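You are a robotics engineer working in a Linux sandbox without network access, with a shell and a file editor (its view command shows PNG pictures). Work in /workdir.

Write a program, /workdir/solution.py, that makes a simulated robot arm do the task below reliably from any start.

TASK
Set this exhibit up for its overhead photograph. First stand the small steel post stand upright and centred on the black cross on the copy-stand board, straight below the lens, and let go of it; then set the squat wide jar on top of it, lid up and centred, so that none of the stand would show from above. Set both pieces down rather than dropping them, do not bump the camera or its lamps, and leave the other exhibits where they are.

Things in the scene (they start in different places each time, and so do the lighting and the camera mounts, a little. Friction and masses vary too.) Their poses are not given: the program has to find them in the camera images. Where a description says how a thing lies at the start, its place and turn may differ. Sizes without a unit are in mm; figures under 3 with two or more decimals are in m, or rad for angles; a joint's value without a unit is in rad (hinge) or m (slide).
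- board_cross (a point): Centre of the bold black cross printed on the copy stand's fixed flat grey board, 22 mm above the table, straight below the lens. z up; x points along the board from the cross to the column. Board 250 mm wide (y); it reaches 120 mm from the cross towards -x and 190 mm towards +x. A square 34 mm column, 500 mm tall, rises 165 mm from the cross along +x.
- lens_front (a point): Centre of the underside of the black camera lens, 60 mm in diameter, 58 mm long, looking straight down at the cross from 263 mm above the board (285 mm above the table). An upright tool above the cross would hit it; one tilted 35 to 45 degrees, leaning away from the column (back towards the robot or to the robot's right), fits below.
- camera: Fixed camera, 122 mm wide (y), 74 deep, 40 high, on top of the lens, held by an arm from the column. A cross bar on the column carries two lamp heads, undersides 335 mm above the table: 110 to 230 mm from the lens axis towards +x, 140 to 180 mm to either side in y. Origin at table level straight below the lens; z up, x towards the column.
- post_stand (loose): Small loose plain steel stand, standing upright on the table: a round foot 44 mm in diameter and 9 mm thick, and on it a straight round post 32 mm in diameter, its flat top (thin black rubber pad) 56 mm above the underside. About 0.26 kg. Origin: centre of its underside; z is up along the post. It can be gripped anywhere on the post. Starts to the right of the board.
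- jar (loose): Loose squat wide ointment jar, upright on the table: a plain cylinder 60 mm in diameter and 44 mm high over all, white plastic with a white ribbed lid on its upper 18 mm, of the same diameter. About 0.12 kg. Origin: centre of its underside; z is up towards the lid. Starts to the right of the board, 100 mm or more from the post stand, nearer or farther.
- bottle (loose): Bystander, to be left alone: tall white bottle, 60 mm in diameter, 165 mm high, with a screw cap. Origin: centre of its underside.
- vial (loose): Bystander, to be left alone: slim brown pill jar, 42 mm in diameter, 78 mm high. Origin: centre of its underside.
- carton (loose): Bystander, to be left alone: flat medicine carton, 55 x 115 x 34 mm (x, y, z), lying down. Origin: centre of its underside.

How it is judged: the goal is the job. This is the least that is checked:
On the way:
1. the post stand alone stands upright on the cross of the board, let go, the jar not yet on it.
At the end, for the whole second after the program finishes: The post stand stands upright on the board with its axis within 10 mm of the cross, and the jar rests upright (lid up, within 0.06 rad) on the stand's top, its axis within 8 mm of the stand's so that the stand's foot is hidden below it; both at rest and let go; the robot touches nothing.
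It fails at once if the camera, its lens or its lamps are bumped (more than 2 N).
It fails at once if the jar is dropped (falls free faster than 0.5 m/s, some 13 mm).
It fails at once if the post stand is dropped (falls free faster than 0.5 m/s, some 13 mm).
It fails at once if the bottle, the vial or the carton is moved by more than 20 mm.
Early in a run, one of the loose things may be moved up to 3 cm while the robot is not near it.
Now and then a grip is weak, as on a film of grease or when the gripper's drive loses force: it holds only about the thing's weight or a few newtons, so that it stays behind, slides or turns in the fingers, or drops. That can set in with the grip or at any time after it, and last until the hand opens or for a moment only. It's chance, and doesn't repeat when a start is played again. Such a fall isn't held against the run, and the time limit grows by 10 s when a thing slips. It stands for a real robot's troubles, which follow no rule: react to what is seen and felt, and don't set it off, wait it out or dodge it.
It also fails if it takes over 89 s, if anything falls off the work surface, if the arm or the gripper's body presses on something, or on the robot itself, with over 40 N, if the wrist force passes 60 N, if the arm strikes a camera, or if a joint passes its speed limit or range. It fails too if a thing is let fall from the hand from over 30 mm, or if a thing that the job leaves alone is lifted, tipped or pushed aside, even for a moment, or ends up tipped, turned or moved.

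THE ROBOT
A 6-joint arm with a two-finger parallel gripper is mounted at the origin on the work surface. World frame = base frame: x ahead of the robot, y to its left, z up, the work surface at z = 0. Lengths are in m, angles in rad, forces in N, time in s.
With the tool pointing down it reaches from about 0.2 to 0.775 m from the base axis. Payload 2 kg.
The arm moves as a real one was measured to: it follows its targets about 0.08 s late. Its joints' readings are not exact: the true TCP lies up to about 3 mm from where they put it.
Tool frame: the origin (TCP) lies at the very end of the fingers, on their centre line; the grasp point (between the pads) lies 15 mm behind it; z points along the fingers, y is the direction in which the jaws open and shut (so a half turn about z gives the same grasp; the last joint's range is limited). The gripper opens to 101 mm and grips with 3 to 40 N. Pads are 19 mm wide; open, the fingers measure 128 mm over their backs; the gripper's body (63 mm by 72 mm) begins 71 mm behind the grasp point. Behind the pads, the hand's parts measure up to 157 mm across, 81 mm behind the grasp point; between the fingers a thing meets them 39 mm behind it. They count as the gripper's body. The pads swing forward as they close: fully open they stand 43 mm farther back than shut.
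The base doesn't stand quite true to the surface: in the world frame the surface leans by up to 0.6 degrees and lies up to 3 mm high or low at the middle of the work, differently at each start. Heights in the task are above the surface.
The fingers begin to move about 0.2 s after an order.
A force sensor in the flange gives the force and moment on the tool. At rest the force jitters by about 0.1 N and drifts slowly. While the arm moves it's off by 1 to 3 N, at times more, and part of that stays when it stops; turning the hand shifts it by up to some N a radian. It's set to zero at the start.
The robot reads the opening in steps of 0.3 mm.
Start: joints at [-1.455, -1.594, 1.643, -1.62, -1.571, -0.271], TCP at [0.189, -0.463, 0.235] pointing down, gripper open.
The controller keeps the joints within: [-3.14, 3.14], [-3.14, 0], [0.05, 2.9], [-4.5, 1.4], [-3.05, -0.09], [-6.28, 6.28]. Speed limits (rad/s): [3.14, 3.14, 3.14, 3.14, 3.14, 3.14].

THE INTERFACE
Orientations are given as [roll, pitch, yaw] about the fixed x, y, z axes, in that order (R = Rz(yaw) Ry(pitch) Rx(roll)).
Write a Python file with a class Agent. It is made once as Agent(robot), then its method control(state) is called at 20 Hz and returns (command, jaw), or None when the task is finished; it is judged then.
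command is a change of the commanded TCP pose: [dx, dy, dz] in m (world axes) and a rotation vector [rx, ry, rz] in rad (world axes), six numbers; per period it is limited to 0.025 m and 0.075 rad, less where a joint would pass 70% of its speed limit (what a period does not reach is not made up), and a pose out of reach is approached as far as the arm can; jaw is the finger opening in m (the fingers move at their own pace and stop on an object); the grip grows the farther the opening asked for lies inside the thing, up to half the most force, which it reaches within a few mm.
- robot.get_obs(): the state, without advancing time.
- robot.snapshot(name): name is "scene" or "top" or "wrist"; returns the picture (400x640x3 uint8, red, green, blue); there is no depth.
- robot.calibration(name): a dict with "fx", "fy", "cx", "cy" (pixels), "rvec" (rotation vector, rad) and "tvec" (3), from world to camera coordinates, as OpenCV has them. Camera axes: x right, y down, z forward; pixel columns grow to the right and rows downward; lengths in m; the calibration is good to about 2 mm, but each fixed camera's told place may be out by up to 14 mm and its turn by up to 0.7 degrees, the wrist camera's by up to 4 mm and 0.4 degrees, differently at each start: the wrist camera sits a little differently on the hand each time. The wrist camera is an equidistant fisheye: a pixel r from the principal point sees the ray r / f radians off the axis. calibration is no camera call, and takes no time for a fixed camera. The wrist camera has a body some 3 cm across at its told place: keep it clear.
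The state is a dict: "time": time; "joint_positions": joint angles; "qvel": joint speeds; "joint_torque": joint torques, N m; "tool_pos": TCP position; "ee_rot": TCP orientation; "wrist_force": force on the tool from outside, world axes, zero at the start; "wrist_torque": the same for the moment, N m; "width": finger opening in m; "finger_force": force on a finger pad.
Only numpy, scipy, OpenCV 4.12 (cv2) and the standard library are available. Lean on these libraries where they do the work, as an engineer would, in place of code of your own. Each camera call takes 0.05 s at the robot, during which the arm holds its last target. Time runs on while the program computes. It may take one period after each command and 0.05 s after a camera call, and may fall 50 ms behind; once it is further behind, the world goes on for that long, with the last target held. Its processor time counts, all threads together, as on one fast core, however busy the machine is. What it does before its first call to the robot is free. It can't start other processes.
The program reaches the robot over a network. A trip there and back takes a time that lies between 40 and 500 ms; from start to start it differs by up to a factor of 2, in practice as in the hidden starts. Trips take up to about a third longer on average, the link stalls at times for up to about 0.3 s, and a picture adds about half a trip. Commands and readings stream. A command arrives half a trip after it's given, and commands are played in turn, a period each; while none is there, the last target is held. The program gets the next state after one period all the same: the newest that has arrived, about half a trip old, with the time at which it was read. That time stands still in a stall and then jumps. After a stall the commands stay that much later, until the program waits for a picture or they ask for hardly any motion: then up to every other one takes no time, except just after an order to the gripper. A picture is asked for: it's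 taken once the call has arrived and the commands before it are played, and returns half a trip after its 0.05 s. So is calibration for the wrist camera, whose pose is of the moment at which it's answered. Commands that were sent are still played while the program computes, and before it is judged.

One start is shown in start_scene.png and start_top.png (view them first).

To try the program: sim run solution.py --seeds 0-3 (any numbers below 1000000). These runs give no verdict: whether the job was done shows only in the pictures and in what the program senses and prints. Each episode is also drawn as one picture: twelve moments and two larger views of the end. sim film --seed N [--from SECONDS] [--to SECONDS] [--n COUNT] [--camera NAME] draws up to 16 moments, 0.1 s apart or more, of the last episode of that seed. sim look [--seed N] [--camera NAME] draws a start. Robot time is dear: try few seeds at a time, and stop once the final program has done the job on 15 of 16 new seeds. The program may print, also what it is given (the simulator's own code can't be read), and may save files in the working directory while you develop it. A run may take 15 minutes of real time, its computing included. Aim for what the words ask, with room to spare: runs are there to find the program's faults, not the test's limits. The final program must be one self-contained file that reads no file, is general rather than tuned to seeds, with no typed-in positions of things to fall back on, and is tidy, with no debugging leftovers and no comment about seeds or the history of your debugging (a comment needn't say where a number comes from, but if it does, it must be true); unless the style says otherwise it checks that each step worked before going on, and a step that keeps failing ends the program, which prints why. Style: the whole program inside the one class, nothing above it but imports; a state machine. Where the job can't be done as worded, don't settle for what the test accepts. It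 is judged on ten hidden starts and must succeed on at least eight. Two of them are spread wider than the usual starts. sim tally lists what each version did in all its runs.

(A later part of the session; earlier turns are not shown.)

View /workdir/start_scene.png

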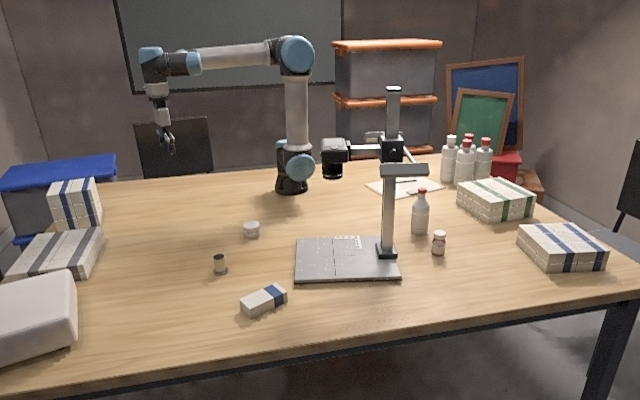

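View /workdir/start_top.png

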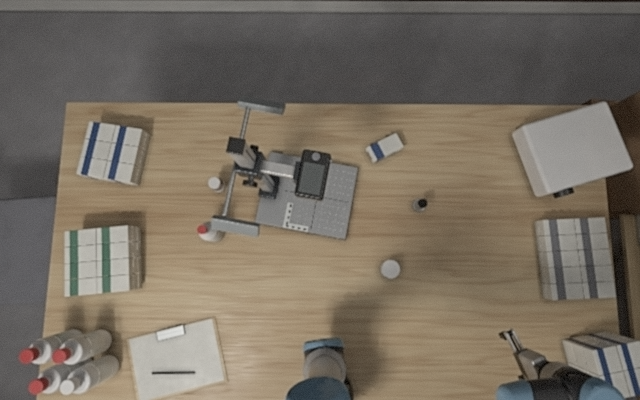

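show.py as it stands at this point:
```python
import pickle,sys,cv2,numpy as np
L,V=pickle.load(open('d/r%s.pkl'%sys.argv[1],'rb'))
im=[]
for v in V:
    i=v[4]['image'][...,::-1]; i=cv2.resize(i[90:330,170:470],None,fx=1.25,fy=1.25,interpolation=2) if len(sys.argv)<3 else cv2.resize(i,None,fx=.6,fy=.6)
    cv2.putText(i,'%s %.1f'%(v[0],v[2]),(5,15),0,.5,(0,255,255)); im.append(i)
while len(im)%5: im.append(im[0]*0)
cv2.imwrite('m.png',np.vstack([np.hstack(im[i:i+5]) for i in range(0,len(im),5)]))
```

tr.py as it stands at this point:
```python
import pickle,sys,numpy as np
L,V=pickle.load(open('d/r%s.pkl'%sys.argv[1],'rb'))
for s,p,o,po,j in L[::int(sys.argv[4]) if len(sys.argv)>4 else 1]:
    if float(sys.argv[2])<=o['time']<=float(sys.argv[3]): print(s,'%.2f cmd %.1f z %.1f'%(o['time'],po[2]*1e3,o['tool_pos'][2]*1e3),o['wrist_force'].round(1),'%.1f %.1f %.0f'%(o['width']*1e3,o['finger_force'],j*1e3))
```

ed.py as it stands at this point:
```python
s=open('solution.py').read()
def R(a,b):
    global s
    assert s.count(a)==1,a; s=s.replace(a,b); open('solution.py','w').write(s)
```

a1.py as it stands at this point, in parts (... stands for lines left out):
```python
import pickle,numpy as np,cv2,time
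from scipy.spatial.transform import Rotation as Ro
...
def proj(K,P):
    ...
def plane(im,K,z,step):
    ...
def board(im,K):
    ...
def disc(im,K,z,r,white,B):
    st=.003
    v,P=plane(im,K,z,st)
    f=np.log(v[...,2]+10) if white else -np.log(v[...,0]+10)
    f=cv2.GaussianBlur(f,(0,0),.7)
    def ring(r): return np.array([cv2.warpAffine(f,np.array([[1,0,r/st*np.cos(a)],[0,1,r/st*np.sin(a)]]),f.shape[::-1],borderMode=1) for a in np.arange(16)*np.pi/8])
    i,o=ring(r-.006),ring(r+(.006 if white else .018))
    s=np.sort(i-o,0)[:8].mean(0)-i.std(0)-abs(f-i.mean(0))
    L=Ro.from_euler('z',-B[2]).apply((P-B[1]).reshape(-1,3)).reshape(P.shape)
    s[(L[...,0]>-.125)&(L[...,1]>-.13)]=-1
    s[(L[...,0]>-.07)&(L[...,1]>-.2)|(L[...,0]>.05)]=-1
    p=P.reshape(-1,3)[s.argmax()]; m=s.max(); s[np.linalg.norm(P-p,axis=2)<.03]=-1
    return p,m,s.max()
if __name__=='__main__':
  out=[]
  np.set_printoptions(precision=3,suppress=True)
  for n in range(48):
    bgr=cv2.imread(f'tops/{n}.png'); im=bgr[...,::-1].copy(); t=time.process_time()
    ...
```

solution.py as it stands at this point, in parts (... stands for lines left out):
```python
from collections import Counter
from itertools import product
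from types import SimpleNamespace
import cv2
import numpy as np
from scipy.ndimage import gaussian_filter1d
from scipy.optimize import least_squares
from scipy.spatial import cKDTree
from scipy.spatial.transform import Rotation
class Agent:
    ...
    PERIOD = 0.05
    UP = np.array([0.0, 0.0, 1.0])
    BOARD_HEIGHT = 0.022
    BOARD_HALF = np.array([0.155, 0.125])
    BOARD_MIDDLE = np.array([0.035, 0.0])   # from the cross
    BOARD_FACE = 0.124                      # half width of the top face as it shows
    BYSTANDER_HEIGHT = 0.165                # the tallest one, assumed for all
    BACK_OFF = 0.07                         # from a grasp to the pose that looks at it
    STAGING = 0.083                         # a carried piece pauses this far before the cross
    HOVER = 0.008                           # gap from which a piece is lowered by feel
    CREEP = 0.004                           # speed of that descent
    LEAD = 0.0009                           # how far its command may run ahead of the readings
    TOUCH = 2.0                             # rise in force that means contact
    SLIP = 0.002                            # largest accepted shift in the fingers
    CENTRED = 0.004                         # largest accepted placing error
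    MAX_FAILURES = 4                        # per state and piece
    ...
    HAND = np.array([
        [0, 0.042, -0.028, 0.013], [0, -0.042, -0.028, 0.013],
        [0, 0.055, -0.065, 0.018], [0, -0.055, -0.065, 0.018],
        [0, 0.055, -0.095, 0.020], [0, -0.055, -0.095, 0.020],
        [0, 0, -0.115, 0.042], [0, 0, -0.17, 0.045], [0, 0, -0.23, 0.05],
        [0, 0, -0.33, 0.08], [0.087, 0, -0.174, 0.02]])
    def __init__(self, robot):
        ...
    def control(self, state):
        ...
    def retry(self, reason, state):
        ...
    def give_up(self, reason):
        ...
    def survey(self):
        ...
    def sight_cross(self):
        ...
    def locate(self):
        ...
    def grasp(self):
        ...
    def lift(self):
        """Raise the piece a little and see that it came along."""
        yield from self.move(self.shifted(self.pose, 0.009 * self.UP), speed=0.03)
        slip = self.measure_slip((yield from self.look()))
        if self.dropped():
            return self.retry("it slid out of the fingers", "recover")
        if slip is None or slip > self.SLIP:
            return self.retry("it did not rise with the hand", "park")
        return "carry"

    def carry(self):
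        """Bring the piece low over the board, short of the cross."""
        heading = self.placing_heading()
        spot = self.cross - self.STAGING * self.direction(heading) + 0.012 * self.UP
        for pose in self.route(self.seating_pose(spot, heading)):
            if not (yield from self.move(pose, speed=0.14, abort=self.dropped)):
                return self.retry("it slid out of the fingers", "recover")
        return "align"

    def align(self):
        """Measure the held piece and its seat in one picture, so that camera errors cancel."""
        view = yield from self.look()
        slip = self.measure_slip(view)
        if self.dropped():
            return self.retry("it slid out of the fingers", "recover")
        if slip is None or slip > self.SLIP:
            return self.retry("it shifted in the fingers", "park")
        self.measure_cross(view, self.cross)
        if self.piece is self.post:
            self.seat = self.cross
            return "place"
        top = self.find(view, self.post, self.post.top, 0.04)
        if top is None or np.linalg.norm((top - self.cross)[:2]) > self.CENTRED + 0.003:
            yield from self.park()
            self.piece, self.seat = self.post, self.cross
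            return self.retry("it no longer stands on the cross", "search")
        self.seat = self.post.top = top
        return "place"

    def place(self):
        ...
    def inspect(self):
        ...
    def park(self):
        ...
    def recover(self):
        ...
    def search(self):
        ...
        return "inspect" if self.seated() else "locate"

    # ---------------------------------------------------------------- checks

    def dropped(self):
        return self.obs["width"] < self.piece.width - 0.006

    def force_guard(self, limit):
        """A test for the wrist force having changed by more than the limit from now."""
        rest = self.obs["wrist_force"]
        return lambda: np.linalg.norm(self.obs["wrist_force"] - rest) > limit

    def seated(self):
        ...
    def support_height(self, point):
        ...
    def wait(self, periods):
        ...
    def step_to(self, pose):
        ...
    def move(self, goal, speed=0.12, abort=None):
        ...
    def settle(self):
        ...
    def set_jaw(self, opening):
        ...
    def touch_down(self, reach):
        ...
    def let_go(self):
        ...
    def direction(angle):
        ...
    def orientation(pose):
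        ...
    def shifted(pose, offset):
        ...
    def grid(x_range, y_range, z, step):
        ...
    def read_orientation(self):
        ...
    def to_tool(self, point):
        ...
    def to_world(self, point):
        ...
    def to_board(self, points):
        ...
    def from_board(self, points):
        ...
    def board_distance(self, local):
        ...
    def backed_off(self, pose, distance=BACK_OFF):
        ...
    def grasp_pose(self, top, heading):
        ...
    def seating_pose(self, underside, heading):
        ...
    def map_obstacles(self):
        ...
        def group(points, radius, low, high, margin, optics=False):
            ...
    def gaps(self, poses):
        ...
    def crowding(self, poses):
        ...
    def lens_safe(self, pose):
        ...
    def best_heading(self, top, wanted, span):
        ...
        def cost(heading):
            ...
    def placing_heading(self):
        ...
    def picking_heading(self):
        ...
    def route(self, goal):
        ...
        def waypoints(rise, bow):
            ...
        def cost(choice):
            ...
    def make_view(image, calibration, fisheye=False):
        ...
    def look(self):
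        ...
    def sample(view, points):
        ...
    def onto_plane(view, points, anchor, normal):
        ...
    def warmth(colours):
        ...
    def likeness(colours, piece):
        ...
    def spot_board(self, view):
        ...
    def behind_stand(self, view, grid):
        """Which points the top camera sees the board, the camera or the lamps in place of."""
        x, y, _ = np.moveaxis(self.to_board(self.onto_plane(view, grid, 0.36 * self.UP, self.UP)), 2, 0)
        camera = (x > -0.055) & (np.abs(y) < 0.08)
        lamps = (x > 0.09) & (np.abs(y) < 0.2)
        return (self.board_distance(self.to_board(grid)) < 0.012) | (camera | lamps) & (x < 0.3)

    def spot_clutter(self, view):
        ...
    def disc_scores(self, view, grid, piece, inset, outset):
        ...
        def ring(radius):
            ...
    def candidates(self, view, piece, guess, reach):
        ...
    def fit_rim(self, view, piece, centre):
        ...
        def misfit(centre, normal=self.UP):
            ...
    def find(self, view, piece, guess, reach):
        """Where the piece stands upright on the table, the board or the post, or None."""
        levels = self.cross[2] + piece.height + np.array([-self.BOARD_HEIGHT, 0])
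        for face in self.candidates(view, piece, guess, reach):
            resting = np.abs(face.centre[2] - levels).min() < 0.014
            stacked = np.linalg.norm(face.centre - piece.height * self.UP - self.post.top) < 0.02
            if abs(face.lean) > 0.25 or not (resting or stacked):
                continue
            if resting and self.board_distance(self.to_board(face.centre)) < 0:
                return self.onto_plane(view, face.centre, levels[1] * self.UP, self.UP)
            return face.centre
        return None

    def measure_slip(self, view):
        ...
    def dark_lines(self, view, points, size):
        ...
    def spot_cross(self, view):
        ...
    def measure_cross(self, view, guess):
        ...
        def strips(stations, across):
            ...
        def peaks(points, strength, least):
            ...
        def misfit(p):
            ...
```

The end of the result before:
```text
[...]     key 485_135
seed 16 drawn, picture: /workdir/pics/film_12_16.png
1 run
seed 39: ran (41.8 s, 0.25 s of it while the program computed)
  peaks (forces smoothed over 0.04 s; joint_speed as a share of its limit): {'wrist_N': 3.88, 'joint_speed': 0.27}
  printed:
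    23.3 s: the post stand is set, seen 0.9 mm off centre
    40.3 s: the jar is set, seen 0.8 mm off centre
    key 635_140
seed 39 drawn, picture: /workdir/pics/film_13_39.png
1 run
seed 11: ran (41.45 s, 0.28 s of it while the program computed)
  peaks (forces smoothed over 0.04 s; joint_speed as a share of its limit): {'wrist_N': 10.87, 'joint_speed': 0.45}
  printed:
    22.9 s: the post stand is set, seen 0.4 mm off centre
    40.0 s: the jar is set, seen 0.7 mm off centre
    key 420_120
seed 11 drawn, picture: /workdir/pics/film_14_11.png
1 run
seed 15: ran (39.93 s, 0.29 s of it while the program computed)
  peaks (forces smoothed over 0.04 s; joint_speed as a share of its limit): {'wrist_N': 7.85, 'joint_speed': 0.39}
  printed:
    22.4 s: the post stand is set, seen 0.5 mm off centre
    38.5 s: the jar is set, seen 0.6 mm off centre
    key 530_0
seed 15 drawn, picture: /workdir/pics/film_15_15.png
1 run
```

```bash
cd /workdir; head -32 d/s46.log; python3 show.py 525_10; python3 tr.py 525_10 10 18 4; grep -c "cross False" d/s*.log; grep -ho "sup 0\.[0-7]." d/s*.log | sort | uniq -c
```

View /workdir/m.png

View /workdir/pics/film_10_46.png

View /workdir/pics/film_14_11.png

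```text
seed 46: ran (50.28 s, 0.28 s of it while the program computed)
  peaks (forces smoothed over 0.04 s; joint_speed as a share of its limit): {'wrist_N': 8.64, 'joint_speed': 0.37}
  printed:
    #0.0 survey [ 0.1886 -0.4631  0.235  -1.184   0.    ] w 0.1008 f 0.0
    #0.0 sight_cross [ 0.1888 -0.4629  0.2349 -1.1826  0.0005] w 0.1008 f 0.0
    #      cross True [0.524  0.0192 0.0244] 1.252
    #4.6 locate [ 0.4786 -0.1327  0.132   1.2566  0.8378] w 0.0659 f 0.0
    #      post stand [ 0.6545 -0.1453  0.0583] d [-0.6 -4.5 -0.2] lean -0.013 sup 0.99
    #7.0 grasp [ 0.6429 -0.1776  0.0739  1.2519  0.8378] w 0.0659 f 0.0
    #      post stand [ 0.6543 -0.1462  0.0598] d [-0.2 -0.9  1.5] lean 0.049 sup 0.83
    #9.8 lift [ 0.6584 -0.1333  0.0284  1.2519  0.8378] w 0.0312 f 19.9
    #      post stand [ 0.6541 -0.1461  0.0681] d [-0.2  0.1 -0.7] lean 0.038 sup 0.82
    #10.8 carry [ 0.6584 -0.1333  0.0381  1.2519  0.8378] w 0.0312 f 19.7
    #12.5 align [ 0.5023 -0.0468  0.0612  1.2519  0.8378] w 0.0312 f 19.7
    #      post stand [ 0.498  -0.0596  0.0872] d [-0.   0.  -5.3] lean 0.012 sup 0.83
    13.1 s, align, post stand: it shifted in the fingers
    #13.1 park [ 0.5023 -0.0468  0.0612  1.2519  0.8378] w 0.0312 f 20.4
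    #18.0 locate [ 0.486  -0.0962  0.1006  1.2519  0.8378] w 0.0659 f 0.0
    #      post stand [ 0.4977 -0.0594  0.0786] d [-0.3  0.2 -1.2] lean -0.021 sup 0.99
    #19.0 grasp [ 0.4858 -0.0963  0.0956  1.2519  0.8378] w 0.0659 f 0.0
    #      post stand [ 0.4976 -0.0602  0.0797] d [ 0.3  0.3 -0.7] lean 0.013 sup 0.92
    #21.9 lift [ 0.5013 -0.0484  0.0505  1.2519  0.8378] w 0.0312 f 19.8
    #      post stand [ 0.4974 -0.0602  0.0886] d [-0.3 -0.1 -0.1] lean 0.044 sup 0.92
    #22.8 carry [ 0.5013 -0.0484  0.06    1.2519  0.8378] w 0.0312 f 19.5
    #23.1 align [ 0.502  -0.0478  0.0629  1.2519  0.8378] w 0.0312 f 19.5
    #      post stand [ 0.498  -0.0595  0.0921] d [ 0.   0.1 -0.3] lean 0.020 sup 0.86
    #      cross True [0.5244 0.0187 0.024 ] 1.252
    #23.7 place [ 0.502  -0.0478  0.0629  1.2519  0.8378] w 0.0312 f 19.5
    #      post stand [0.5244 0.0182 0.089 ] d [-0.1 -0.5  1. ] lean 0.044 sup 0.75
    #29.6 inspect [ 0.5121 -0.0186  0.0968  1.2519  0.8378] w 0.0659 f 0.0
    #      cross True [0.5245 0.0187 0.0239] 1.251
    #      post stand [0.5243 0.0199 0.0778] d [-0.1  1.3 -2.4] lean -0.015 sup 0.96
lift 10.12 cmd 36.9 z 29.1 [ 1.5 -1.5 -3.6] 31.2 19.7 20
lift 10.32 cmd 36.9 z 35.3 [ 0.4 -1.4 -3.1] 31.2 19.7 20
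carry 10.82 cmd 41.5 z 36.6 [ 1.4 -1.7 -4. ] 31.2 19.7 20
carry 11.02 cmd 60.0 z 37.1 [ 1.3 -2.1 -4.7] 31.2 19.7 20
carry 11.22 cmd 61.2 z 52.9 [ 0.7 -1.6 -2. ] 31.2 19.7 20
carry 11.42 cmd 61.2 z 61.0 [ 2.3 -2.2 -3.1] 31.2 19.7 20
carry 11.62 cmd 61.2 z 60.9 [ 2.1 -2.1 -3.8] 31.2 19.7 20
carry 11.82 cmd 61.2 z 61.0 [ 2.5 -1.4 -3.7] 31.2 19.7 20
carry 11.99 cmd 61.2 z 61.0 [ 2.1 -1.7 -2.9] 31.2 19.7 20
carry 12.22 cmd 61.2 z 61.1 [ 1.2 -1.4 -4.6] 31.2 19.7 20
carry 12.43 cmd 61.2 z 61.1 [ 0.8 -1.3 -3.6] 31.2 19.7 20
align 12.62 cmd 61.2 z 61.1 [ 1.6 -1.3 -2.9] 31.2 19.7 20
park 13.15 cmd 61.2 z 61.1 [ 1.4 -2.1 -3.4] 31.2 20.4 20
park 13.33 cmd 61.0 z 61.1 [ 1.4 -2.3 -3.3] 31.2 20.4 20
park 13.55 cmd 60.3 z 61.1 [ 1.5 -2.  -3.1] 31.2 20.4 20
park 13.75 cmd 59.8 z 60.5 [ 1.5 -1.9 -3.4] 31.2 20.4 20
park 13.95 cmd 59.2 z 60.0 [ 1.7 -1.7 -3.3] 31.2 20.4 20
park 14.15 cmd 58.6 z 59.3 [ 1.5 -2.3 -2.7] 31.2 20.4 20
park 14.32 cmd 58.1 z 58.8 [ 2.  -1.9 -2.9] 31.2 20.4 20
park 14.55 cmd 57.4 z 58.2 [ 1.5 -2.1 -3. ] 31.2 20.4 20
park 14.75 cmd 56.9 z 57.6 [ 1.5 -1.8 -2.9] 31.2 20.4 20
park 14.95 cmd 56.3 z 57.0 [ 1.5 -1.5 -2.6] 31.2 20.4 20
park 15.12 cmd 55.7 z 56.5 [ 1.5 -1.9 -2.9] 31.2 20.4 20
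park 15.34 cmd 55.1 z 55.8 [ 1.5 -1.6 -3.1] 31.2 20.4 20
park 15.53 cmd 54.6 z 55.3 [ 1.2 -1.8 -3. ] 31.2 20.4 20
park 15.75 cmd 53.9 z 54.7 [ 0.8 -1.8 -3.1] 31.2 20.4 20
park 15.94 cmd 53.4 z 54.1 [ 1.3 -1.8 -2.9] 31.2 20.4 20
park 16.14 cmd 53.8 z 53.6 [ 0.4 -2.1 -0.7] 31.2 20.5 20
park 16.33 cmd 53.8 z 53.4 [-0.3 -2.3  5.5] 31.2 21.0 66
park 16.55 cmd 53.8 z 53.7 [ 0.9 -1.7 -2.4] 31.2 20.4 66
park 16.75 cmd 53.8 z 53.8 [ 0.7 -1.7 -0.5] 52.0 0.0 66
park 16.93 cmd 53.8 z 53.8 [ 0.9 -1.6 -0.6] 65.9 0.0 66
park 17.14 cmd 55.2 z 53.8 [ 0.8 -1.6 -0.4] 65.9 0.0 66
park 17.35 cmd 65.5 z 53.9 [ 0.6 -1.7 -0.4] 65.9 0.0 66
park 17.54 cmd 81.3 z 59.0 [ 1.6 -1.5 -1.3] 65.9 0.0 66
park 17.75 cmd 95.2 z 73.2 [ 1.5 -0.5 -1.5] 65.9 0.0 66
park 17.95 cmd 100.6 z 88.8 [ 0.7 -1.9 -1. ] 65.9 0.0 66
d/s11.log:0
d/s15.log:0
d/s16.log:0
d/s39.log:0
d/s46.log:0
d/s9.log:0
      1 sup 0.71
      5 sup 0.74
      5 sup 0.75
      2 sup 0.78
      1 sup 0.79
```

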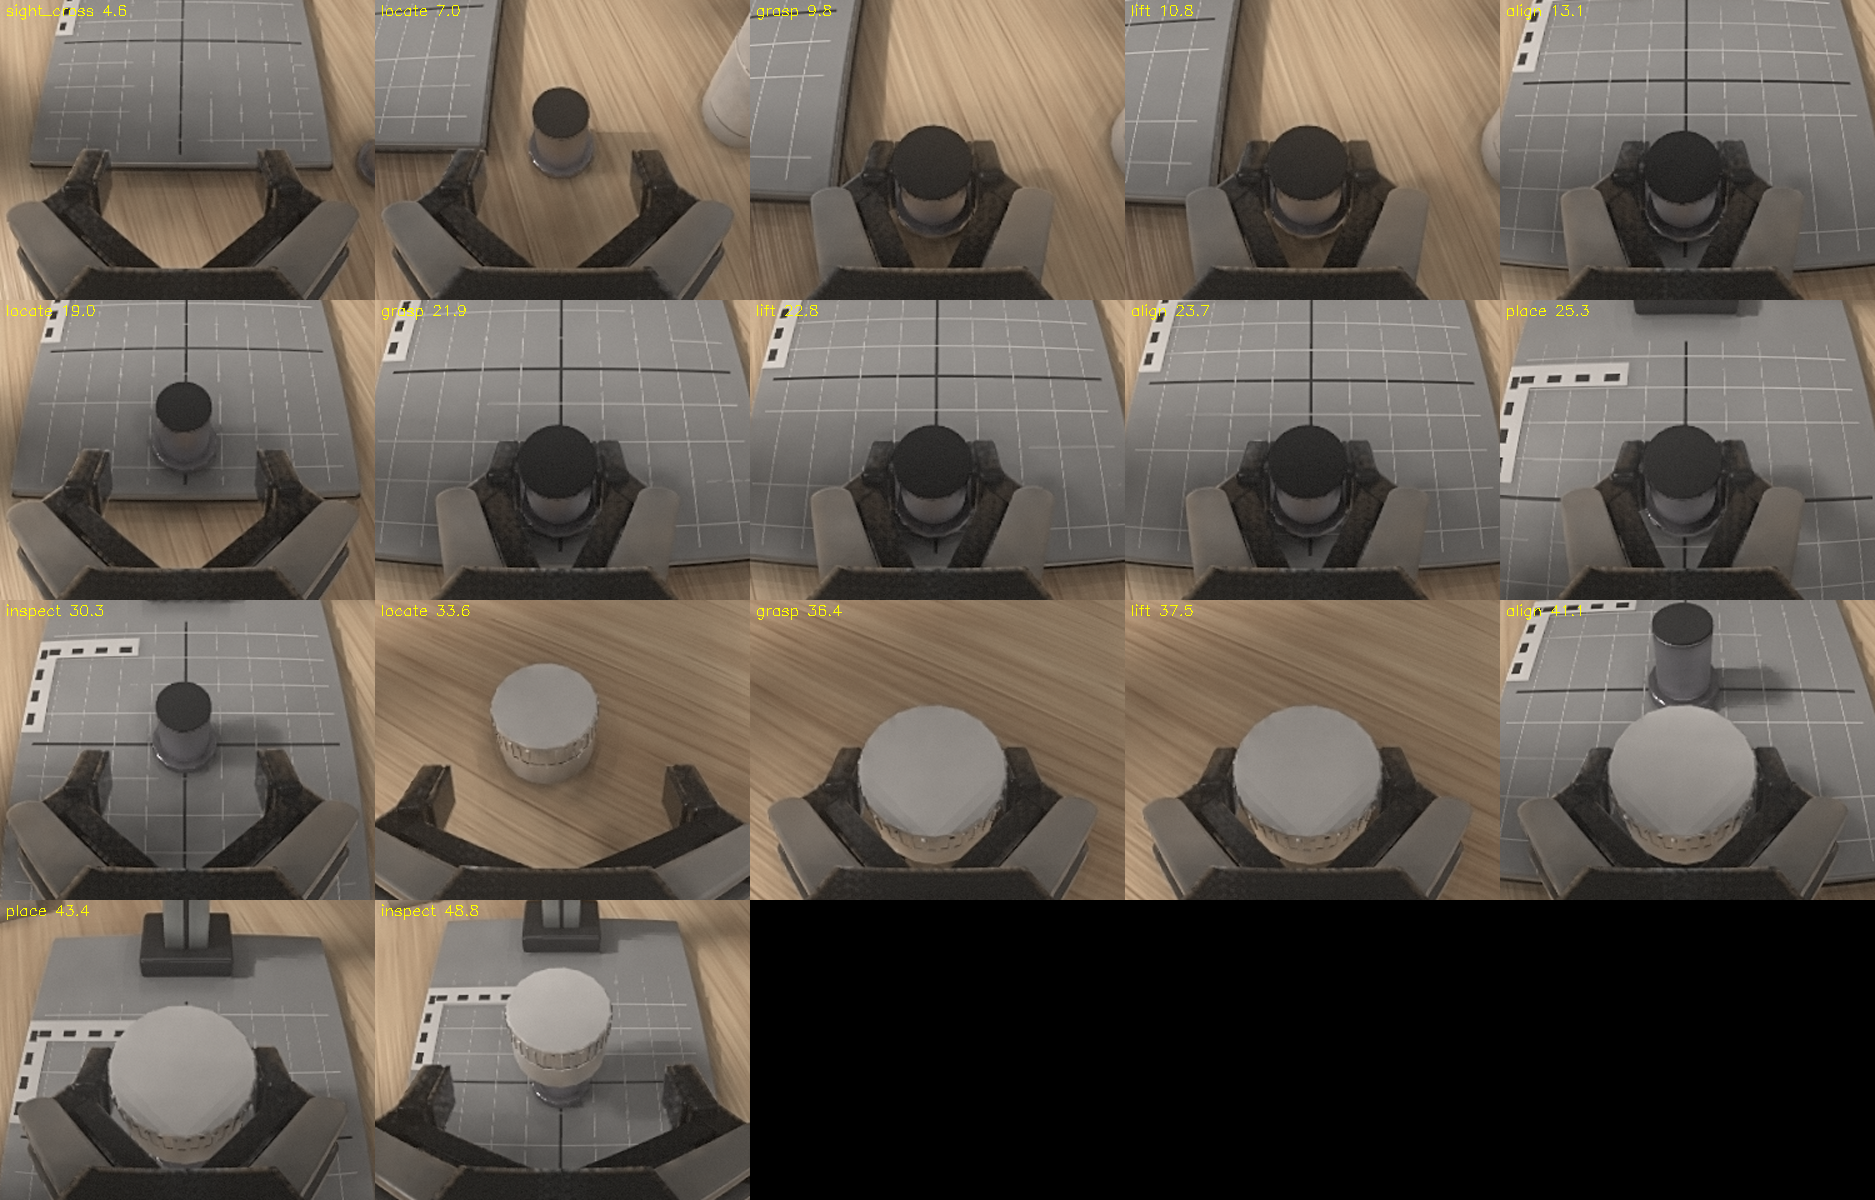

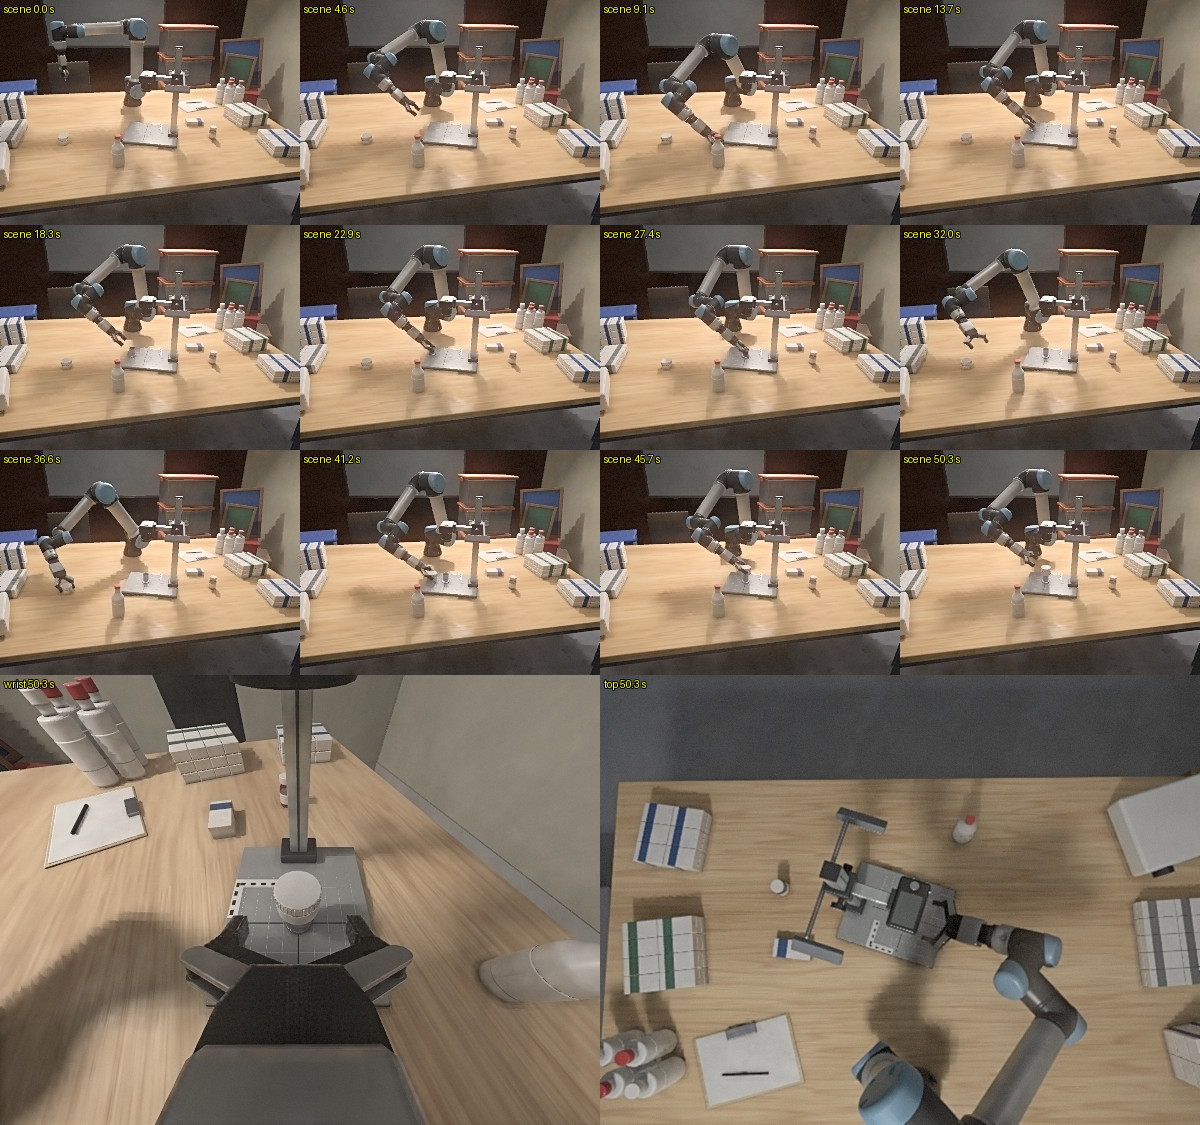

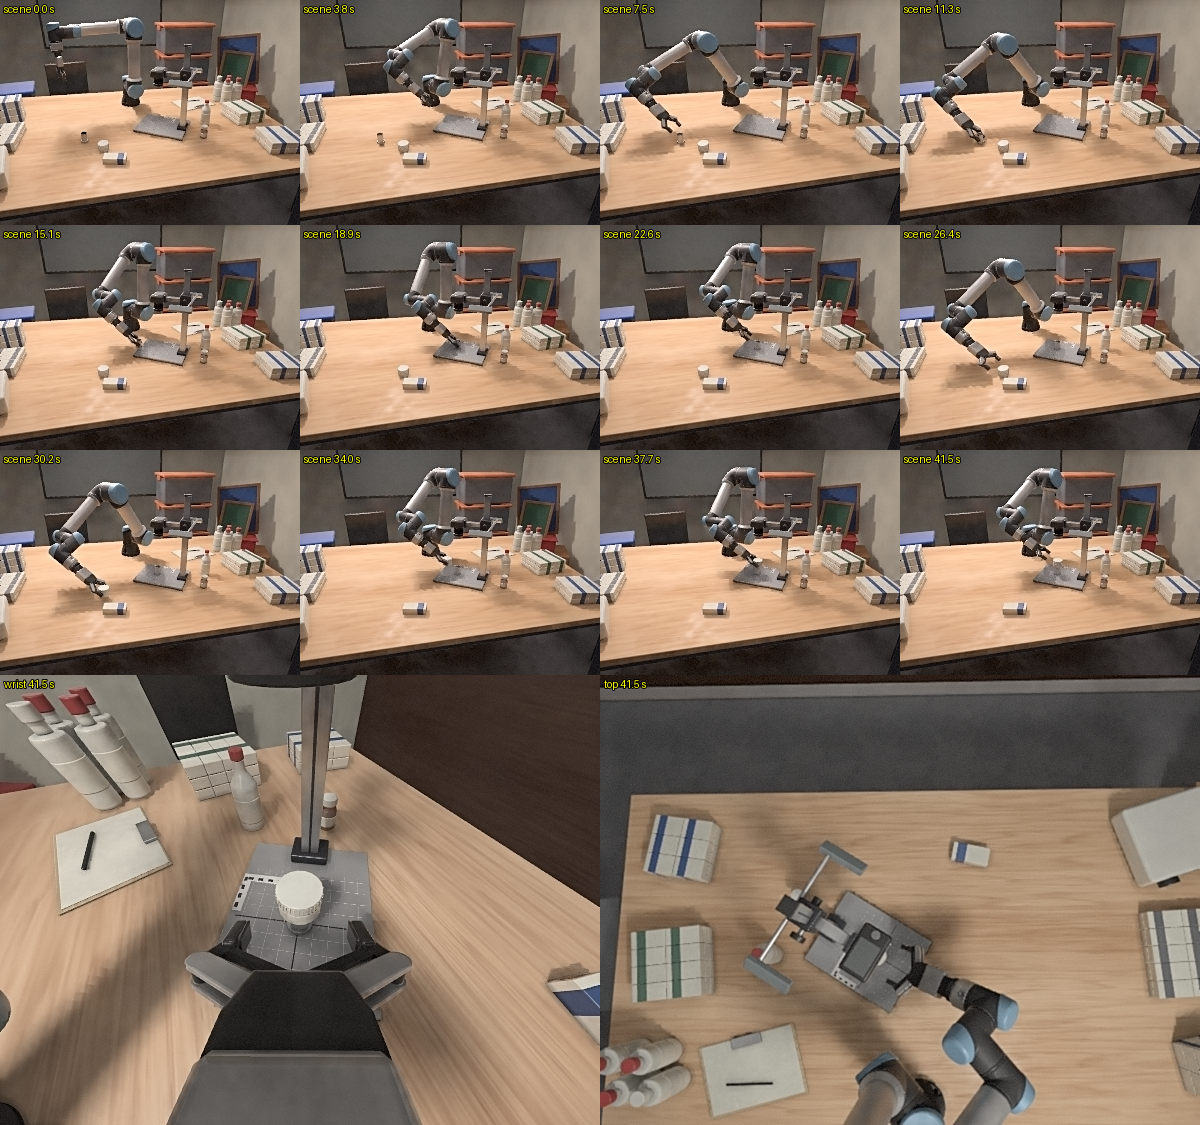

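```bash
cd /workdir; python3 - <<'E'
from ed import R
R('''        yield from self.move(self.shifted(self.pose, 0.009 * self.UP), speed=0.03)
        slip = self.measure_slip((yield from self.look()))
        if self.dropped():
            return self.retry("it slid out of the fingers", "recover")
        if slip is None or slip > self.SLIP:
            return self.retry("it did not rise with the hand", "park")
        return "carry"
''','''        yield from self.move(self.shifted(self.pose, 0.009 * self.UP), speed=0.03)
        return self.grip_trouble((yield from self.look())) or "carry"
''')
R('''        """Bring the piece low over the board, short of the cross."""''','''        """Bring the piece over the board, short of the cross."""''')
R('''+ 0.012 * self.UP
        for pose in self.route(self.seating_pose(spot, heading)):
            if not (yield from self.move(pose, speed=0.14, abort=self.dropped)):
                return self.retry("it slid out of the fingers", "recover")
''','''+ 0.02 * self.UP
        raised, *onward = self.route(self.seating_pose(spot, heading))
        yield from self.move(raised, speed=0.06, abort=self.dropped)
        if state := self.grip_trouble((yield from self.look())):
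            return state
        blocked = self.force_guard(12)
        for pose in onward:
            if not (yield from self.move(pose, abort=lambda: self.dropped() or blocked())):
                yield from self.settle()
                if self.dropped():
                    return self.retry("it slid out of the fingers", "recover")
                return self.retry("it met something on the way", "park")
''')
R('''        slip = self.measure_slip(view)
        if self.dropped():
            return self.retry("it slid out of the fingers", "recover")
        if slip is None or slip > self.SLIP:
            return self.retry("it shifted in the fingers", "park")
''','''        if state := self.grip_trouble(view):
            return state
''')
R('''    def force_guard(''','''    def grip_trouble(self, view):
        """The state that deals with a lost or shifted piece; None if the grip is sound."""
        if self.dropped():
            return self.retry("it slid out of the fingers", "recover")
        slip = self.measure_slip(view)
        if slip is None or slip > self.SLIP:
            return self.retry("it shifted in the fingers", "park")
        return None

    def force_guard(''')
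R(".min() < 0.014",".min() < 0.012")
R('''        x, y, _ = np.moveaxis(self.to_board(self.onto_plane(view, grid, 0.36 * self.UP, self.UP)), 2, 0)
''','''        aloft = self.onto_plane(view, grid, 0.36 * self.UP, self.UP)
        x, y, _ = np.moveaxis(self.to_board(aloft), 2, 0)
''')
E
for s in $(seq 48 139); do f=$(sim look --seed $s --camera top | awk '{print $2}'); mv $f tops/$s.png; done
cat > a6.py <<'E'
import pickle,cv2,numpy as np,glob
from solution import Agent
from a1 import K,proj
np.set_printoptions(precision=0,suppress=True,linewidth=200)
res=[]
for n in range(140):
    bgr=cv2.imread(f'tops/{n}.png')
    class Rb:
        def snapshot(s,c): return bgr[...,::-1]
        def calibration(s,c): return K
    class A(Agent):
        def disc_scores(s,v,g,*a): r=super().disc_scores(v,g,*a); S.append((g,r)); return r
    S=[]; a=A(Rb()); a.obs=dict(tool_pos=np.array([.19,-.46,.235]),ee_rot=[0,0,-1.18],time=0); list(a.survey())
    m=[]
    for (g,r),p in zip(S,(a.post,a.jar)):
        r2=np.where(np.linalg.norm(g-p.top,axis=2)<.03,0,r); m+=[r.max(),r2.max()]
        cv2.circle(bgr,proj(K,p.top).astype(int),13,(255,0,0) if p.white else (0,0,255)); cv2.drawMarker(bgr,proj(K,g.reshape(-1,3)[r2.argmax()]).astype(int),(255,0,0) if p.white else (0,0,255),0,8)
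    for q in proj(K,np.c_[a.clutter,a.clutter[:,0]*0+.02]).astype(int): cv2.circle(bgr,q,0,(0,255,0))
    G=[];H=[]
    for p in (a.post,a.jar):
        a.piece=p; h=a.picking_heading(); g=a.grasp_pose(p.top,h)
        if p is a.post: hh=a.placing_heading(); a.pose=np.r_[a.cross-.15*a.direction(hh)+[0,0,.11],hh,p.tilt]
        def path(w): return np.vstack([np.linspace(x,y,15) for x,y in zip(w,w[1:])])
        G.append(a.gaps(path([a.pose]+a.route(a.backed_off(g))+[g])).min(1))
        a.pose=g; a.held=a.to_tool(p.top); hh=a.placing_heading(); seat=a.cross+[0,0,.008+.056*p.white]
        w=a.route(a.seating_pose(a.cross-.083*a.direction(hh)+[0,0,.02],hh)); e=a.seating_pose(seat,hh); r=w[-1].copy(); r[2]=max(e[2],r[2])
        G.append(a.gaps(path(w+[r,e])).min(1)); a.held=None; p.top=seat+[0,0,p.height-.008]; a.pose=a.backed_off(e); H+=[h,hh,hh-a.yaw]
    res.append((n,m,np.min(G,0)*1e3,np.degrees(H),bgr))
sel=[]
for name,key in [('post',lambda r:r[1][0]-r[1][1]),('jar',lambda r:r[1][2]-r[1][3])]+[('gap%d'%i,lambda r,i=i:r[2][i]) for i in (0,1,2,4,5,6)]:
    for r in sorted(res,key=key)[:3]:
        print(name,r[0],['%.2f'%x for x in r[1]],r[2],r[3])
        if name in('post','jar','gap5','gap6'): sel.append(cv2.putText(r[4],name+' %d'%r[0],(10,30),0,1,(0,255,255)))
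cv2.imwrite('m.png',np.vstack([np.hstack(sel[i:i+3]) for i in range(0,12,3)]))
E
python3 a6.py
```

View /workdir/m.png

```text
post 20 ['0.26', '0.17', '0.44', '0.00'] [ 25.  58. 217.  95.   8.   8.  82.] [60. 68.  0. 66. 68.  0.]
post 12 ['0.52', '0.42', '0.47', '0.14'] [ 25.  58. 217.  95.   8.   8.  56.] [23. 60.  0. 54. 60.  0.]
post 19 ['0.41', '0.32', '0.40', '0.00'] [ 25.  58. 217.  95.   8.   8.  50.] [45. 58.  0. 58. 58.  0.]
jar 52 ['0.64', '0.37', '0.19', '0.08'] [ 25.  58. 217.  95.   8.   8. 124.] [56. 56.  0. 49. 56.  0.]
jar 113 ['0.66', '0.12', '0.24', '0.08'] [ 25.  58. 217.  95.   8.   8. 160.] [67. 70.  0. 48. 70.  0.]
jar 102 ['0.47', '0.18', '0.28', '0.11'] [ 25.  58. 217.  95.   8.   8.  96.] [59. 64.  0. 48. 64.  0.]
gap0 19 ['0.41', '0.32', '0.40', '0.00'] [ 25.  58. 217.  95.   8.   8.  50.] [45. 58.  0. 58. 58.  0.]
gap0 23 ['0.56', '0.29', '0.45', '0.00'] [ 25.  58. 217.  95.   8.   8.  78.] [58. 58.  0. 58. 58.  0.]
gap0 40 ['0.65', '0.18', '0.33', '0.09'] [ 25.  58. 217.  95.   8.   8.  51.] [54. 58.  0. 58. 58.  0.]
gap1 11 ['0.83', '0.13', '0.38', '0.09'] [ 25.  58. 214.  95.   8.   8.  44.] [56. 62.  4. 58. 62.  4.]
gap1 15 ['0.47', '0.29', '0.37', '0.00'] [ 25.  58. 217.  95.   8.   8. 121.] [47. 56.  0. 56. 56.  0.]
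gap1 24 ['0.59', '0.12', '0.40', '0.00'] [ 25.  58. 217.  95.   8.   8.  92.] [58. 66.  0. 58. 66.  0.]
gap2 11 ['0.83', '0.13', '0.38', '0.09'] [ 25.  58. 214.  95.   8.   8.  44.] [56. 62.  4. 58. 62.  4.]
gap2 10 ['0.63', '0.04', '0.33', '0.03'] [ 25.  58. 217.  95.   8.   8.  76.] [58. 58.  0. 51. 58.  0.]
gap2 19 ['0.41', '0.32', '0.40', '0.00'] [ 25.  58. 217.  95.   8.   8.  50.] [45. 58.  0. 58. 58.  0.]
gap4 37 ['0.75', '0.14', '0.42', '0.00'] [ 25.  58. 217.  95.   8.   8.  89.] [52. 74.  0. 57. 74.  0.]
gap4 35 ['0.57', '0.13', '0.48', '0.00'] [ 25.  58. 217.  95.   8.   8. 157.] [48. 78.  0. 67. 78.  0.]
gap4 38 ['0.48', '0.31', '0.28', '0.00'] [ 25.  58. 217.  95.   8.   8.  87.] [45. 70.  0. 70. 70.  0.]
gap5 68 ['0.50', '0.11', '0.49', '0.00'] [ 25.  58. 217.  95.   8.   2. 150.] [13. 72.  0. 59. 72.  0.]
gap5 33 ['0.78', '0.05', '0.47', '0.04'] [ 25.  58. 217.  95.   8.   6.  76.] [74. 62.  0. 58. 62.  0.]
gap5 0 ['0.77', '0.20', '0.46', '0.00'] [ 25.  58. 217.  95.   8.   8.  77.] [58. 58.  0. 58. 58.  0.]
gap6 66 ['0.56', '0.27', '0.34', '0.06'] [ 25.  58. 217.  95.   8.   8.  23.] [64. 70.  0. 18. 70.  0.]
gap6 81 ['0.60', '0.09', '0.33', '0.01'] [ 25.  58. 217.  95.   8.   8.  29.] [71. 72.  0. 50. 72.  0.]
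gap6 39 ['0.75', '0.23', '0.38', '0.07'] [ 25.  58. 217.  95.   8.   8.  31.] [64. 64.  0. 28. 64.  0.]
```

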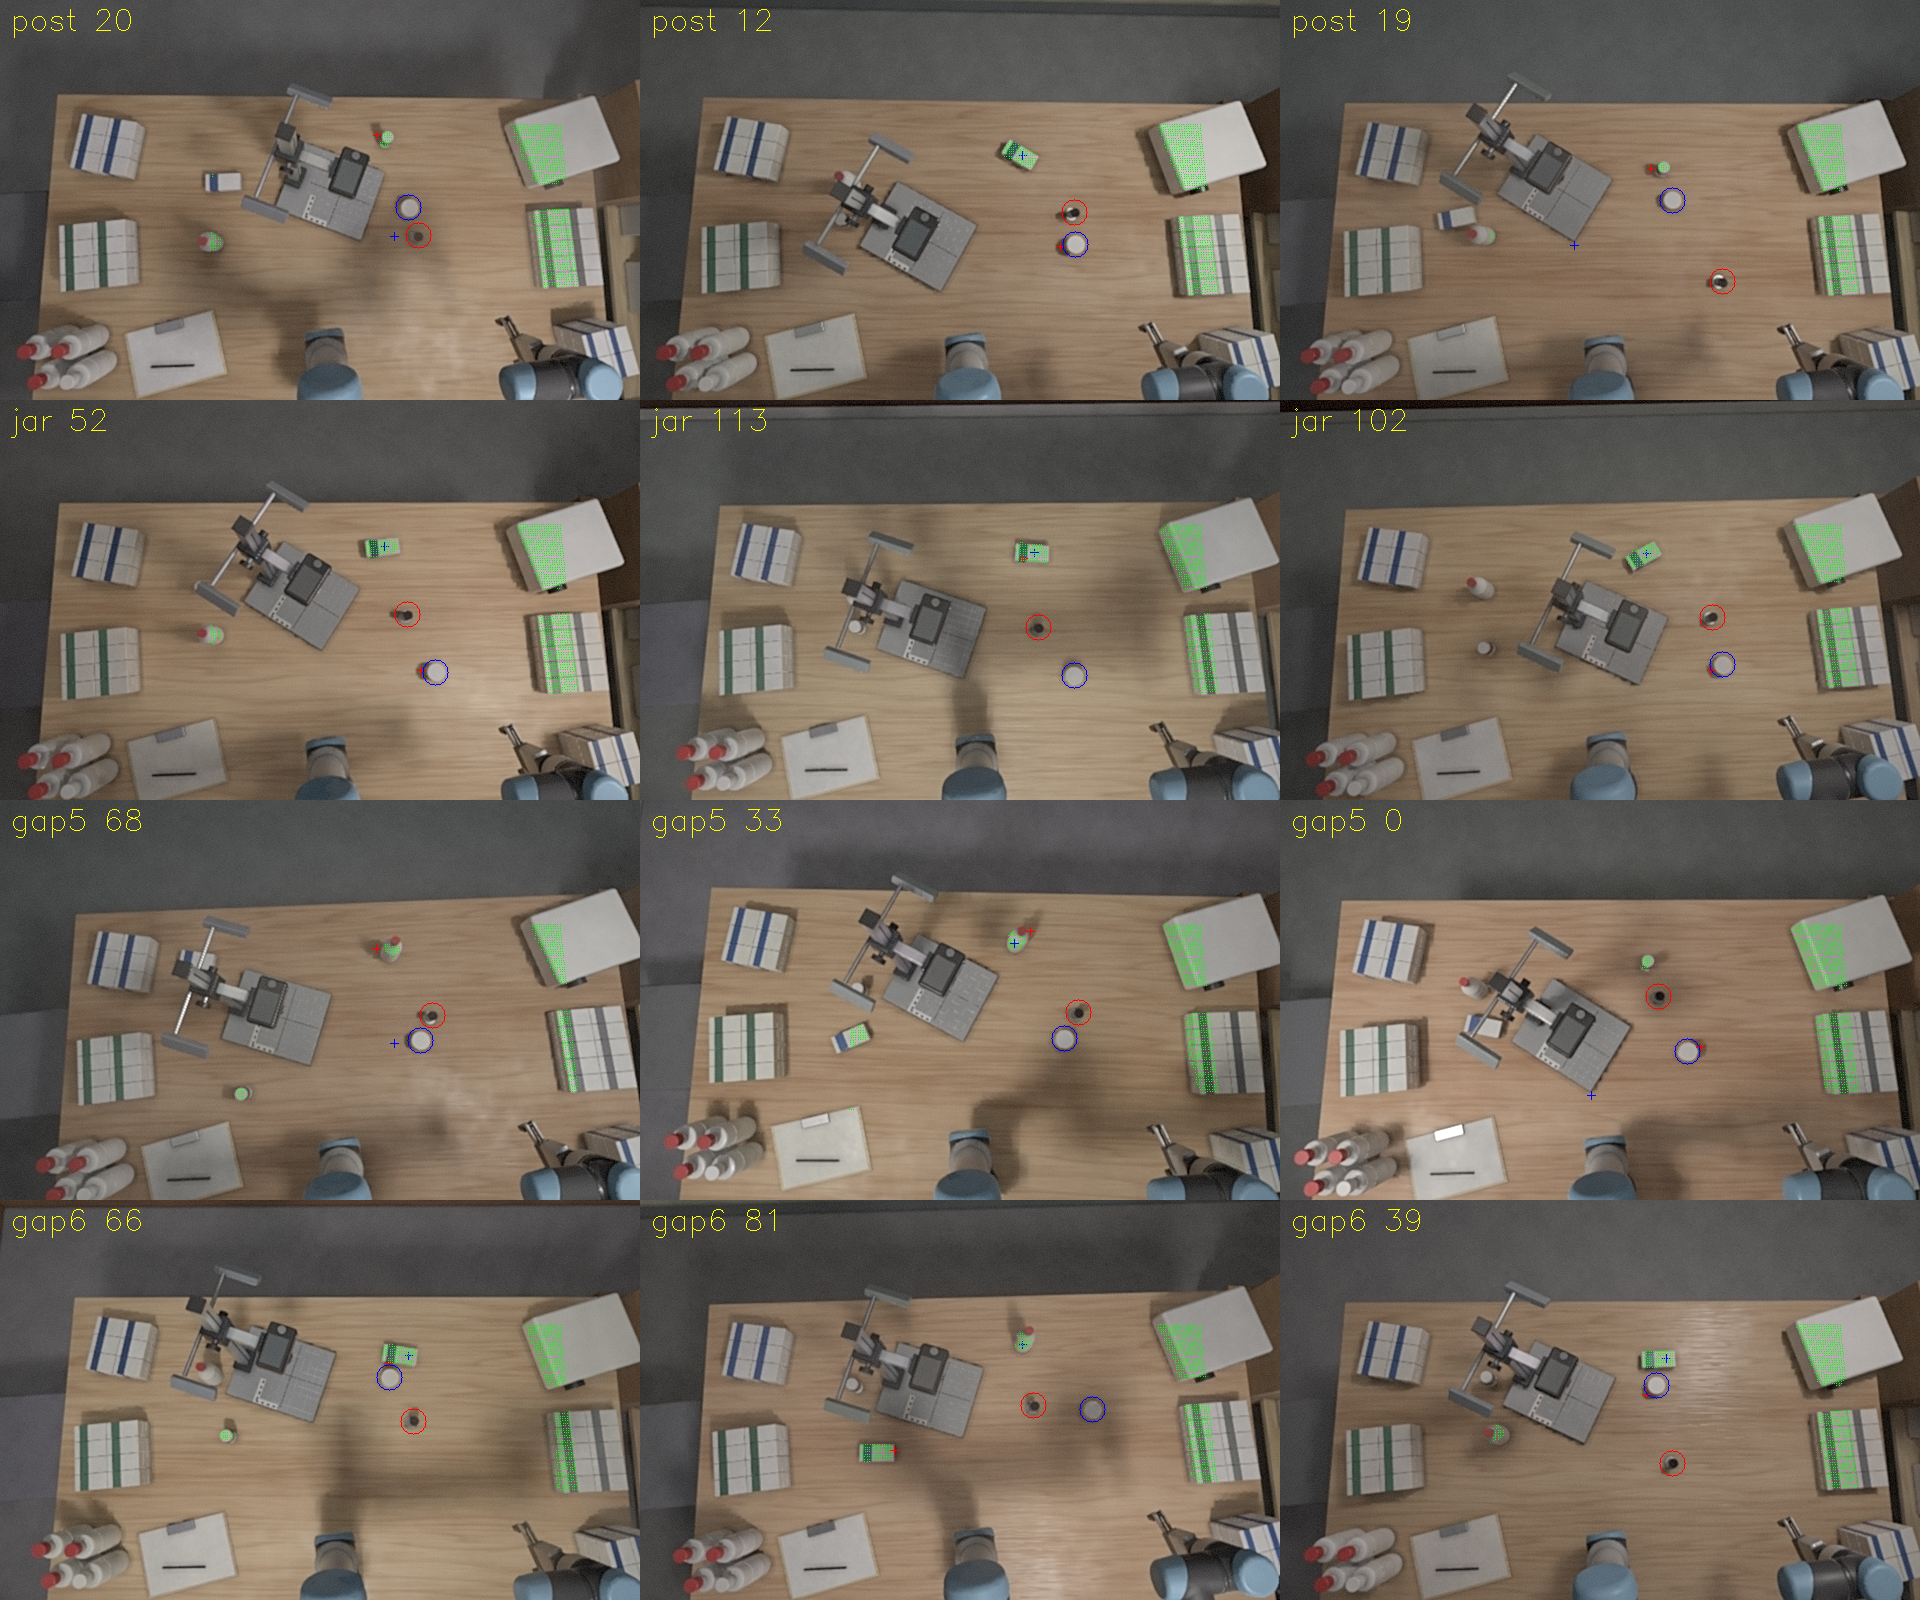

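```bash
cd /workdir; python3 - <<'E'
from ed import R
R('''            score[self.behind_stand(view, grid)] = 0
''','''            score *= self.greyness(view, grid) * ~self.behind_stand(view, grid)
''')
R('''    def spot_board(''','''    def greyness(self, view, grid):
        """For a grid that is mostly table: 0 on the wood, shaded or not, 1 on colourless things."""
        warmth = cv2.GaussianBlur(self.warmth(self.sample(view, grid)), (0, 0), 0.7)
        return np.clip(1.8 - 2 * warmth / np.median(warmth), 0, 1)

    def spot_board(''')
R('''        warmth = self.warmth(self.sample(view, grid))
        grey = np.clip(1.6 - 2 * warmth / np.median(warmth), 0, 1)
''','''        grey = self.greyness(view, grid)
''')
R('''        warmth = self.warmth(self.sample(view, grid))
        covered = (warmth < 0.5 * np.median(warmth)) & ~''','''        covered = (self.greyness(view, grid) > 0.5) & ~''')
E
python3 a6.py | grep -v "gap[124]"
cat > inj.py <<'E'

Logged=Agent
class Agent(Logged):
    def __init__(s,r): super().__init__(r); s.done=set(); s.k=0
    def control(s,st):
        out=super().control(st)
        if out is None: return None
        if s.held is not None and s.piece.name not in s.done:
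            t=s.to_world(s.held); d=np.linalg.norm((t-s.cross)[:2])
            if (s.piece is s.post and s.state=='carry' and d<.25) or (s.piece is s.jar and s.state=='place' and d<.08):
                s.done.add(s.piece.name); s.k=5; print('INJECT',st['time'])
        if s.k: s.k-=1; return out[0],s.piece.width+.008
        return out
E
cat solution.py tail.py inj.py > drop.py; sim run drop.py --seeds 68 > last.log; cat last.log
```

```text
0.0 s, survey, post stand: the post stand is not in the top picture
seed 68: ran (56.72 s, 0.28 s of it while the program computed)
  peaks (forces smoothed over 0.04 s; joint_speed as a share of its limit): {'wrist_N': 5.27, 'joint_speed': 0.36}
  printed:
    #0.0 survey [ 0.1886 -0.4631  0.235  -1.184   0.    ] w 0.1008 f 0.0
    #0.0 sight_cross [ 0.1888 -0.4628  0.2349 -1.1826  0.0005] w 0.1008 f 0.0
    #      cross True [0.5683 0.1816 0.0248] 1.249
    #4.7 locate [0.5436 0.0473 0.132  1.2566 0.8378] w 0.0659 f 0.0
    #      post stand [ 0.5586 -0.2982  0.0596] d [-3.7 -1.8  0.8] lean -0.020 sup 0.96
    #      jar [ 0.4628 -0.2621  0.0468] d [-21.5  -4.7  -0. ] lean -0.002 sup 0.94
    #7.7 grasp [ 0.5607 -0.3352  0.0746  1.5357  0.8378] w 0.0659 f 0.0
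    #      post stand [ 0.5589 -0.2986  0.0608] d [ 0.3 -0.4  1.2] lean 0.022 sup 0.85
    #10.6 lift [ 0.5591 -0.2856  0.0297  1.5357  0.8378] w 0.0312 f 20.2
    #      post stand [ 0.5588 -0.2985  0.0692] d [-0.1  0.1 -0.6] lean 0.022 sup 0.83
    #11.5 carry [ 0.5591 -0.2856  0.0388  1.5357  0.8378] w 0.0312 f 20.0
    #      post stand [ 0.5588 -0.2985  0.1008] d [-0.  -0.1  0.1] lean 0.026 sup 0.86
    INJECT 14.5083
    15.7 s, carry, post stand: it slid out of the fingers
    #15.7 recover [0.5478 0.0613 0.0698 1.2878 0.8378] w 0.0199 f 0.0
    #17.6 search [0.5332 0.0114 0.1167 1.2878 0.8378] w 0.0659 f 0.0
    18.7 s, search, post stand: it is not seen standing upright
    #      post stand [ 0.5439 -0.037   0.0566] d [ -0.4 -85.9  -2.2] lean -0.083 sup 1.00
    #19.4 locate [ 0.5193 -0.0366  0.1367  1.2878  0.8378] w 0.0659 f 0.0
    #      post stand [ 0.544  -0.0359  0.0564] d [ 0.1  1.2 -0.2] lean 0.005 sup 0.96
    #21.3 grasp [ 0.5317 -0.0736  0.0724  1.2494  0.8378] w 0.0659 f 0.0
    #      post stand [ 0.5439 -0.0368  0.0581] d [-0.1 -1.   1.8] lean 0.178 sup 0.65
    #24.1 lift [ 0.548  -0.0239  0.0264  1.2494  0.8378] w 0.0312 f 20.3
    #      post stand [ 0.5435 -0.0374  0.068 ] d [-0.4 -0.6  0.9] lean 0.107 sup 0.65
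    #25.1 carry [ 0.548  -0.0239  0.0356  1.2494  0.8378] w 0.0312 f 20.1
    #      post stand [ 0.5435 -0.0381  0.102 ] d [-0.1 -0.7  1.3] lean 0.058 sup 0.71
    #27.5 align [0.5465 0.1164 0.0677 1.2494 0.8378] w 0.0312 f 20.1
    #      post stand [0.5421 0.1028 0.1008] d [ 0.1  0.6 -1.3] lean 0.029 sup 0.68
    #      cross True [0.5684 0.1813 0.0251] 1.251
    #28.1 place [0.5465 0.1164 0.0677 1.2494 0.8378] w 0.0312 f 20.1
    #      post stand [0.5683 0.1808 0.0899] d [-0.1 -0.5  0.9] lean -0.020 sup 0.71
    #33.6 inspect [0.5565 0.146  0.0952 1.2494 0.8378] w 0.0659 f 0.0
    #      cross True [0.5683 0.181  0.0251] 1.249
    #      post stand [0.5688 0.1831 0.0782] d [ 0.4  1.8 -4.1] lean 0.017 sup 0.93
    34.2 s: the post stand is set, seen 0.5 mm off centre
    #34.2 locate [0.5565 0.146  0.0952 1.2494 0.8378] w 0.0659 f 0.0
    #      jar [ 0.4628 -0.2622  0.0466] d [-0.1 -0.1 -0.1] lean -0.006 sup 0.99
    #37.5 grasp [ 0.4451 -0.2935  0.054   1.0555  0.9599] w 0.0900 f 0.0
    #      jar [ 0.4634 -0.2617  0.0462] d [ 0.6  0.4 -0.4] lean -0.002 sup 0.96
    #40.3 lift [ 0.4729 -0.2444  0.0147  1.0555  0.9599] w 0.0594 f 23.3
    #      jar [ 0.4633 -0.2617  0.055 ] d [-0.1  0.  -0.2] lean 0.001 sup 0.96
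    #41.3 carry [ 0.4729 -0.2444  0.0239  1.0555  0.9599] w 0.0594 f 23.2
    #      jar [ 0.4633 -0.2618  0.0891] d [-0. -0.  0.] lean 0.001 sup 0.94
    #45.8 align [0.5481 0.1212 0.0574 1.2492 0.9599] w 0.0594 f 23.2
    #      jar [0.5421 0.1024 0.0888] d [-0.   0.2 -0.3] lean 0.014 sup 0.94
    #      cross True [0.5685 0.1812 0.0249] 1.252
    #      post stand [0.5687 0.1828 0.0796] d [ 0.3  1.3 -1.5] lean -0.003 sup 0.93
    #46.3 place [0.5481 0.1212 0.0585 1.2492 0.9599] w 0.0594 f 23.2
    INJECT 46.9167
    48.5 s, place, jar: it slid out of the fingers
    #48.5 recover [0.5743 0.2003 0.1015 1.2492 0.9599] w 0.0480 f 0.0
    #50.4 search [0.5562 0.1459 0.1416 1.2492 0.9599] w 0.0900 f 0.0
    51.6 s, search, jar: it is not seen standing upright
    52.8 s, search, jar: it is not seen standing upright
    54.0 s, search, jar: it is not seen standing upright
    Giving up in search, jar: it is not seen standing upright (4 failed tries)
    #55.2 failed [ 0.493  -0.0438  0.2216  1.2492  0.9599] w 0.0900 f 0.0
    key 590_190
seed 68 drawn, picture: /workdir/pics/film_16_68.png
1 run
Traceback (most recent call last):
  File "/workdir/a6.py", line 16, in <module>
    r2=np.where(np.linalg.norm(g-p.top,axis=2)<.03,0,r); m+=[r.max(),r2.max()]
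                               ~^~~~~~
TypeError: unsupported operand type(s) for -: 'float' and 'NoneType'
```

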